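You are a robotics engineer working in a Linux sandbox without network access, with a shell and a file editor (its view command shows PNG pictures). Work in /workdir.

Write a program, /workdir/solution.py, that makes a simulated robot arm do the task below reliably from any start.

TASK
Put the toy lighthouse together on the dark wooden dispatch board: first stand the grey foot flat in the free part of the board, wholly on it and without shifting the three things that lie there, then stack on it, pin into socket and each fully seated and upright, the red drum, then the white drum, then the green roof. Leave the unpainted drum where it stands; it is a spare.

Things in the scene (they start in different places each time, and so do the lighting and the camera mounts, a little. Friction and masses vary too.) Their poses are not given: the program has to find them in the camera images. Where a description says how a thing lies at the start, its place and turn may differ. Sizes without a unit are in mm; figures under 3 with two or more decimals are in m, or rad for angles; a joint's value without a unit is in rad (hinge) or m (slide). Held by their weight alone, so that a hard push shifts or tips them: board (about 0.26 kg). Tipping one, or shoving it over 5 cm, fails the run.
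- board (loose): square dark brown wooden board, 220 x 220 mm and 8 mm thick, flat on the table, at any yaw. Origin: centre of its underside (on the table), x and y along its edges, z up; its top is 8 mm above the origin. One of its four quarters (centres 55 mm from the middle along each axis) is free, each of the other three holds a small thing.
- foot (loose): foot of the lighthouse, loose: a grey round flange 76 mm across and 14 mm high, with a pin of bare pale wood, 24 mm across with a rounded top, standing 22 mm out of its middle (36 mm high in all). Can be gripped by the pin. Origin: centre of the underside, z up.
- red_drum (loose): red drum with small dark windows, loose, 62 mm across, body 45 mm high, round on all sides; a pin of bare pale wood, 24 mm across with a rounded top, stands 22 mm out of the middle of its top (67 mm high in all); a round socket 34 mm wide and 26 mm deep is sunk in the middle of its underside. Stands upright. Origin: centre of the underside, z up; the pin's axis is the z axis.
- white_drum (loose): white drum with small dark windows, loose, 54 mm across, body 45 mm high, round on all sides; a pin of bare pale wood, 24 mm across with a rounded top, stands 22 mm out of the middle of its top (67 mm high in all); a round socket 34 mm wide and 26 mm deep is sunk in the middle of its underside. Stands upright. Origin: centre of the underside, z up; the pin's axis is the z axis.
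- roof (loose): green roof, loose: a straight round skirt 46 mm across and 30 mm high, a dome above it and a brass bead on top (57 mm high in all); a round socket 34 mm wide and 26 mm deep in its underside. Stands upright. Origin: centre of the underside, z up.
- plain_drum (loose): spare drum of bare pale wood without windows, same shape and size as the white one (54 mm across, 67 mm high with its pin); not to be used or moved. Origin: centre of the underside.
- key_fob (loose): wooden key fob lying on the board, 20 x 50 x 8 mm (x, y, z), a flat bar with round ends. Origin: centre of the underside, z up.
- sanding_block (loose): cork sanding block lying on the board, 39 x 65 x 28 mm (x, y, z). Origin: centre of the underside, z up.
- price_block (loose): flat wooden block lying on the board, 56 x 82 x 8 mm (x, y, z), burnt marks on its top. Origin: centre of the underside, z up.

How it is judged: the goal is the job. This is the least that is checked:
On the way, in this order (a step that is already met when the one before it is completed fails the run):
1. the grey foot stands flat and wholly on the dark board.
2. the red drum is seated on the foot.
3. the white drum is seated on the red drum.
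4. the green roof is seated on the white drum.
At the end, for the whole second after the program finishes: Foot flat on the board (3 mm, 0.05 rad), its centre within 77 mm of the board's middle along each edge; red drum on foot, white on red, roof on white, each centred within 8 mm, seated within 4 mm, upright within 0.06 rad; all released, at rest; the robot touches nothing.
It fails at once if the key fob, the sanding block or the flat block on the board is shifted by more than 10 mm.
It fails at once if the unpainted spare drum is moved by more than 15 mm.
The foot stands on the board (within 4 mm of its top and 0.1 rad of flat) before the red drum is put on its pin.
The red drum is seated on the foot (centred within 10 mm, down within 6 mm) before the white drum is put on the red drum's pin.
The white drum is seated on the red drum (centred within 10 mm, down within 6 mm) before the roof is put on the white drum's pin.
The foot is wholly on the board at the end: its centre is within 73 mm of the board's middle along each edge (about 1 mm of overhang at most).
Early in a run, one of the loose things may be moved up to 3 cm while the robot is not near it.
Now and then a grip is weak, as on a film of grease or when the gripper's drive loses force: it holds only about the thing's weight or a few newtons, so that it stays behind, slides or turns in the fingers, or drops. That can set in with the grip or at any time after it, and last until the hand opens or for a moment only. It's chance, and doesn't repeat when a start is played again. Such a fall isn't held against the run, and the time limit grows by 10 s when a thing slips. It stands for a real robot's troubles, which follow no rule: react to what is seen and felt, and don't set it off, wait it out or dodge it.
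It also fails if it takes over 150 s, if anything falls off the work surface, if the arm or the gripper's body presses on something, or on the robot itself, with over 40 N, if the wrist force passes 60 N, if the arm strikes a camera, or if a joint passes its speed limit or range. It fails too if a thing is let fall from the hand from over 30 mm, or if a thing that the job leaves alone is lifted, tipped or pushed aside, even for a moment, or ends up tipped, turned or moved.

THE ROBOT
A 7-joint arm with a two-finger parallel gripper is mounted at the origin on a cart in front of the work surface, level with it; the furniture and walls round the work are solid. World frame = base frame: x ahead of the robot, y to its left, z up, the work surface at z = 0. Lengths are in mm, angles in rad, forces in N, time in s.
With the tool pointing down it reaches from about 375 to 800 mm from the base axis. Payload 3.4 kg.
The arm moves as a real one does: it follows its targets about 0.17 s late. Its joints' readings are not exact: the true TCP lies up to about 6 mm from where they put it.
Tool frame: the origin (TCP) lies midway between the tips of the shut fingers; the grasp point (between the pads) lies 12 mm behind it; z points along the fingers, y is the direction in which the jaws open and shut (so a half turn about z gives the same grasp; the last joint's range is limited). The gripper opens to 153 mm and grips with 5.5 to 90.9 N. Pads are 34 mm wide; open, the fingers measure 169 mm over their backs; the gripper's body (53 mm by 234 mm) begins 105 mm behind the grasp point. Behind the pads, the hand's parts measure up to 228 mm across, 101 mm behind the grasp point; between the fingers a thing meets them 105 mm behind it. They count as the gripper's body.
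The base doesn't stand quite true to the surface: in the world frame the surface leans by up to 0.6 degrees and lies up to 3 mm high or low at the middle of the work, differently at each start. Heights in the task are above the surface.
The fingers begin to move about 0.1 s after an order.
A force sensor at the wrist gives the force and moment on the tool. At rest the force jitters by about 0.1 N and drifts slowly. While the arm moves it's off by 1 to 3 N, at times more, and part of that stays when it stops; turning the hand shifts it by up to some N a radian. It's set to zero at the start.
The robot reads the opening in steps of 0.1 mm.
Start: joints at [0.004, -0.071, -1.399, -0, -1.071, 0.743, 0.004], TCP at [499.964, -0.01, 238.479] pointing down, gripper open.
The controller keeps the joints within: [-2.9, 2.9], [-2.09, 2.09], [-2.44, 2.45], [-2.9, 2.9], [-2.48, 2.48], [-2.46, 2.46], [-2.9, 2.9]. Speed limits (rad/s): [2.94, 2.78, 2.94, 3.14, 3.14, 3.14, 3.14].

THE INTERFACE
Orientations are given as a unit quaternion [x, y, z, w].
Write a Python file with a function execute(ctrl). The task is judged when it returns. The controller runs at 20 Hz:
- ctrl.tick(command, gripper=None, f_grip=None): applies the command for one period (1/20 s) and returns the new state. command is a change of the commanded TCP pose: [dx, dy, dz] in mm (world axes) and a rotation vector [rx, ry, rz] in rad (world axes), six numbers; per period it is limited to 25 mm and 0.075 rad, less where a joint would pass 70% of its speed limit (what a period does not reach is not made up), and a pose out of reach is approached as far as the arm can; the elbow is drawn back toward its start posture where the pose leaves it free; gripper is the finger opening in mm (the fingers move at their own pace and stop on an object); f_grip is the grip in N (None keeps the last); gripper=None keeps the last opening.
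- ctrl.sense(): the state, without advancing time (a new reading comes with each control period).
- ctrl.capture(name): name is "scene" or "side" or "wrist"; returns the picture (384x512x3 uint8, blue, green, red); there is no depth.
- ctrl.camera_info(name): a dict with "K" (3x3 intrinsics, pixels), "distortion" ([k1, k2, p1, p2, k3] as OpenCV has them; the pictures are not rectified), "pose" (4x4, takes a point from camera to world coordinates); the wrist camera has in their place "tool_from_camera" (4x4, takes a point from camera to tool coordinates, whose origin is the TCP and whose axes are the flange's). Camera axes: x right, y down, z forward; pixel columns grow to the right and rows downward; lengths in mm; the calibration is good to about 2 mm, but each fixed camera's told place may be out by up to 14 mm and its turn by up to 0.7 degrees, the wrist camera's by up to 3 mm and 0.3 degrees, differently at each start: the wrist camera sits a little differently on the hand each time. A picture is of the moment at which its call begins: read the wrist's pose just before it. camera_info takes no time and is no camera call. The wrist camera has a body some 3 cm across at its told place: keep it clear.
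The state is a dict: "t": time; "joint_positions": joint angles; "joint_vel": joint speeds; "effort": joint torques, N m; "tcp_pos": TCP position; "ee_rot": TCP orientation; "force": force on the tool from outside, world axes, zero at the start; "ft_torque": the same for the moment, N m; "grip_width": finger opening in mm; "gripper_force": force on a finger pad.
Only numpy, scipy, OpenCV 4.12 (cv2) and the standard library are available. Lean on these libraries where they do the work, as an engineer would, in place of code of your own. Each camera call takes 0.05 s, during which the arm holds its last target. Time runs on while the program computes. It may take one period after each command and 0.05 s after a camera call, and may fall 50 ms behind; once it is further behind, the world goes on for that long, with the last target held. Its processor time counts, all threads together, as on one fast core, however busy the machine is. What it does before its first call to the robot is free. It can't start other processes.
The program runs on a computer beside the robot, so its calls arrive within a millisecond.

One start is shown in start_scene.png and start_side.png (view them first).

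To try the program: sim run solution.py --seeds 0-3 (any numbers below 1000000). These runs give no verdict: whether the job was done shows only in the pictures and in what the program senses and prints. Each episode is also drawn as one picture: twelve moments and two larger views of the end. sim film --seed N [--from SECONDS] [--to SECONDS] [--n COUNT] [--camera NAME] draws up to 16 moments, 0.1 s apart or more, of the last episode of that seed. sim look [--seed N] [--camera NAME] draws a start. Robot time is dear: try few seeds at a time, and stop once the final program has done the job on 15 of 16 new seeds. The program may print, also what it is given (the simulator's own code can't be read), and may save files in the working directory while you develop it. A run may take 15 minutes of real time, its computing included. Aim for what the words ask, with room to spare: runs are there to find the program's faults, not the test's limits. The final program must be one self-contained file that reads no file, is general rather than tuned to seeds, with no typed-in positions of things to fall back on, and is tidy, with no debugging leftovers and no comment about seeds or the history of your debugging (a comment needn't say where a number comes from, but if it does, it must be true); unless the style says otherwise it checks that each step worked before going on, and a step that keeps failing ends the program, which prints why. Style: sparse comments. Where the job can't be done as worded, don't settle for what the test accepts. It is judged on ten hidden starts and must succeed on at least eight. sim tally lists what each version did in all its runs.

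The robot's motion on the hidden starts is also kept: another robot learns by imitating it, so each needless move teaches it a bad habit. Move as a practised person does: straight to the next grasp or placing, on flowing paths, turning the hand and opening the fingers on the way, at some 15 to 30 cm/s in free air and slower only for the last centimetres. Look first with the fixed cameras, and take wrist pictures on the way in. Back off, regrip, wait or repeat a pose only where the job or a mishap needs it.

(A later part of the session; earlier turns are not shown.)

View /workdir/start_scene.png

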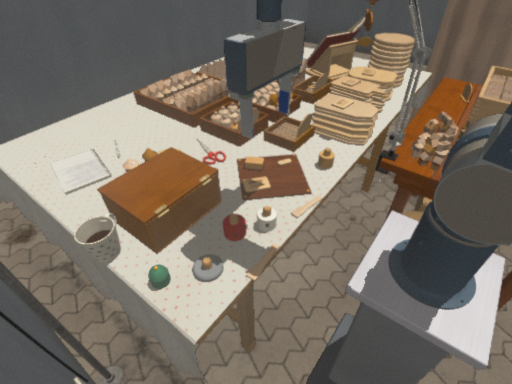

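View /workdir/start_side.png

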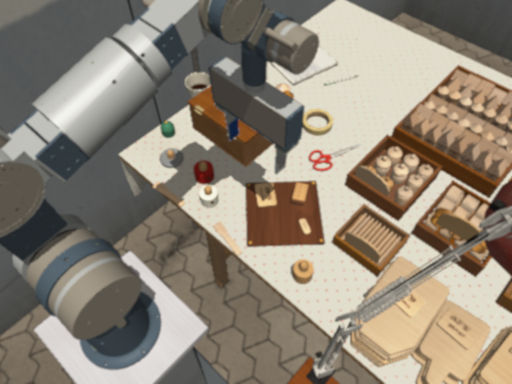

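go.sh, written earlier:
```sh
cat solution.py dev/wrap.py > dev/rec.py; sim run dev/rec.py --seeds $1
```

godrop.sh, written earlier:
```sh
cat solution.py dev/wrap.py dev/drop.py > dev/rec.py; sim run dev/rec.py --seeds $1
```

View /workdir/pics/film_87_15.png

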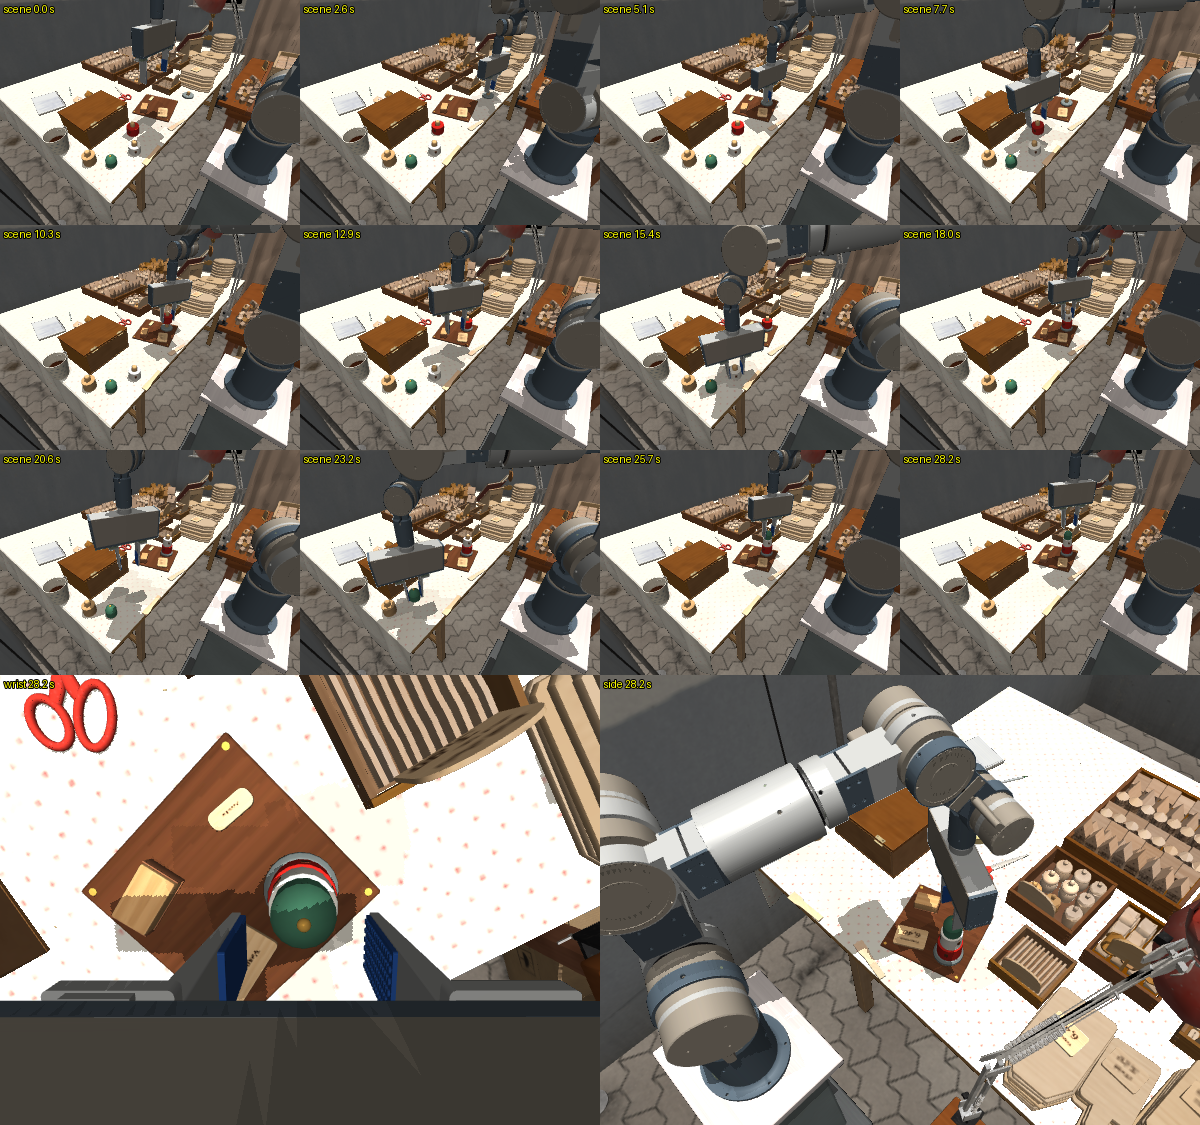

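```bash
cd /workdir && sed -n 783,793p solution.py; cat dev/godrop.sh; cat dev/go.sh; ls dev; cat dev/drop*.py 2>/dev/null | head -80
```

```bash
cd /workdir && sim tally | tail -40
```

```text
                if score > max(0.6, match(view, other.shape, pose, 3.2)[0] + 0.15):
                    self.poses[other.name] = moved

    def track_seat(self, view, least_shift):
        """Follows the board or the stack; a shift of the stack under least_shift is taken for noise."""
        if not self.stack:
            if in_sight(view, BOARD, self.board) > 0.45:
                fit = fit_board(view, self.board, SEARCH_SPAN, (0, -0.07, 0.07))
                if fit.support > 0.5:
                    self.board = fit.pose
        elif level_distance(self.seat(), view.eye) < 180:
cat solution.py dev/wrap.py dev/drop.py > dev/rec.py; sim run dev/rec.py --seeds $1
cat solution.py dev/wrap.py > dev/rec.py; sim run dev/rec.py --seeds $1
ana.py
cal.py
col.py
common.py
drop.py
go.sh
godrop.sh
grab.py
mont.py
ortho.py
prof.py
rec.py
st.py
t_b.py
t_cal.py
t_h.py
t_pad.py
t_s2.py
t_sur.py
t_tilt.py
tri.py
v1.py
v2.py
vis.py
wrap.py
z2.py

import random as _rnd
_inj={'left':0,'at':None,'done':set()}
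_place=Job.place
def _pl(self,part):
    _inj['at']=None
    if part.name not in _inj['done']:
        _inj['done'].add(part.name);_inj['src']=self.arm.target[:2].copy();_inj['at']=_rnd.SystemRandom().uniform(.1,.95)*level_distance(self.arm.target,self.bench.seat());_inj['w']=part.grip_width
    return _place(self,part)
Job.place=_pl
_tick=_Rec.tick
def _t(s,cmd,g=None,f=None):
    st=s.c.sense()
    if _inj['at'] and np.linalg.norm(st['tcp_pos'][:2]-_inj['src'])>_inj['at']-25:
        _inj['at']=None;_inj['left']=5;print('INJECT',st['tcp_pos'])
    if _inj['left']: _inj['left']-=1;g=_inj['w']+1.5
    return _tick(s,cmd,g,f)
_Rec.tick=_t
```

```text
version 1, dev/grab.py: 2 runs, on seeds 0-1; peak wrist force 0 N, highest fall 0 mm, largest shift of a thing to be left alone 0 mm
version 2, dev/grab.py: 56 runs, on seeds 0-15,100-139; peak wrist force 0 N, highest fall 0 mm, largest shift of a thing to be left alone 0 mm
version 3, dev/cal.py: 3 runs, on seeds 0-2; peak wrist force 24 N, highest fall 0 mm, largest shift of a thing to be left alone 4 mm
version 4, dev/rec.py: 2 runs, on seeds 0-1; peak wrist force 22 N, highest fall 0 mm, largest shift of a thing to be left alone 0 mm
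version 5, dev/rec.py: 8 runs, on seeds 2-9; peak wrist force 22 N, highest fall 0 mm, largest shift of a thing to be left alone 0 mm
version 6, dev/rec.py: 4 runs, on seeds 10-13; peak wrist force 65 N, highest fall 102 mm, largest shift of a thing to be left alone 15 mm
version 7, dev/rec.py: 4 runs, on seeds 10-13; peak wrist force 41 N, highest fall 758 mm, largest shift of a thing to be left alone 18 mm
version 8, dev/rec.py: 8 runs, on seeds 14-21; peak wrist force 21 N, highest fall 0 mm, largest shift of a thing to be left alone 0 mm
The program as it stands hasn't run.
```

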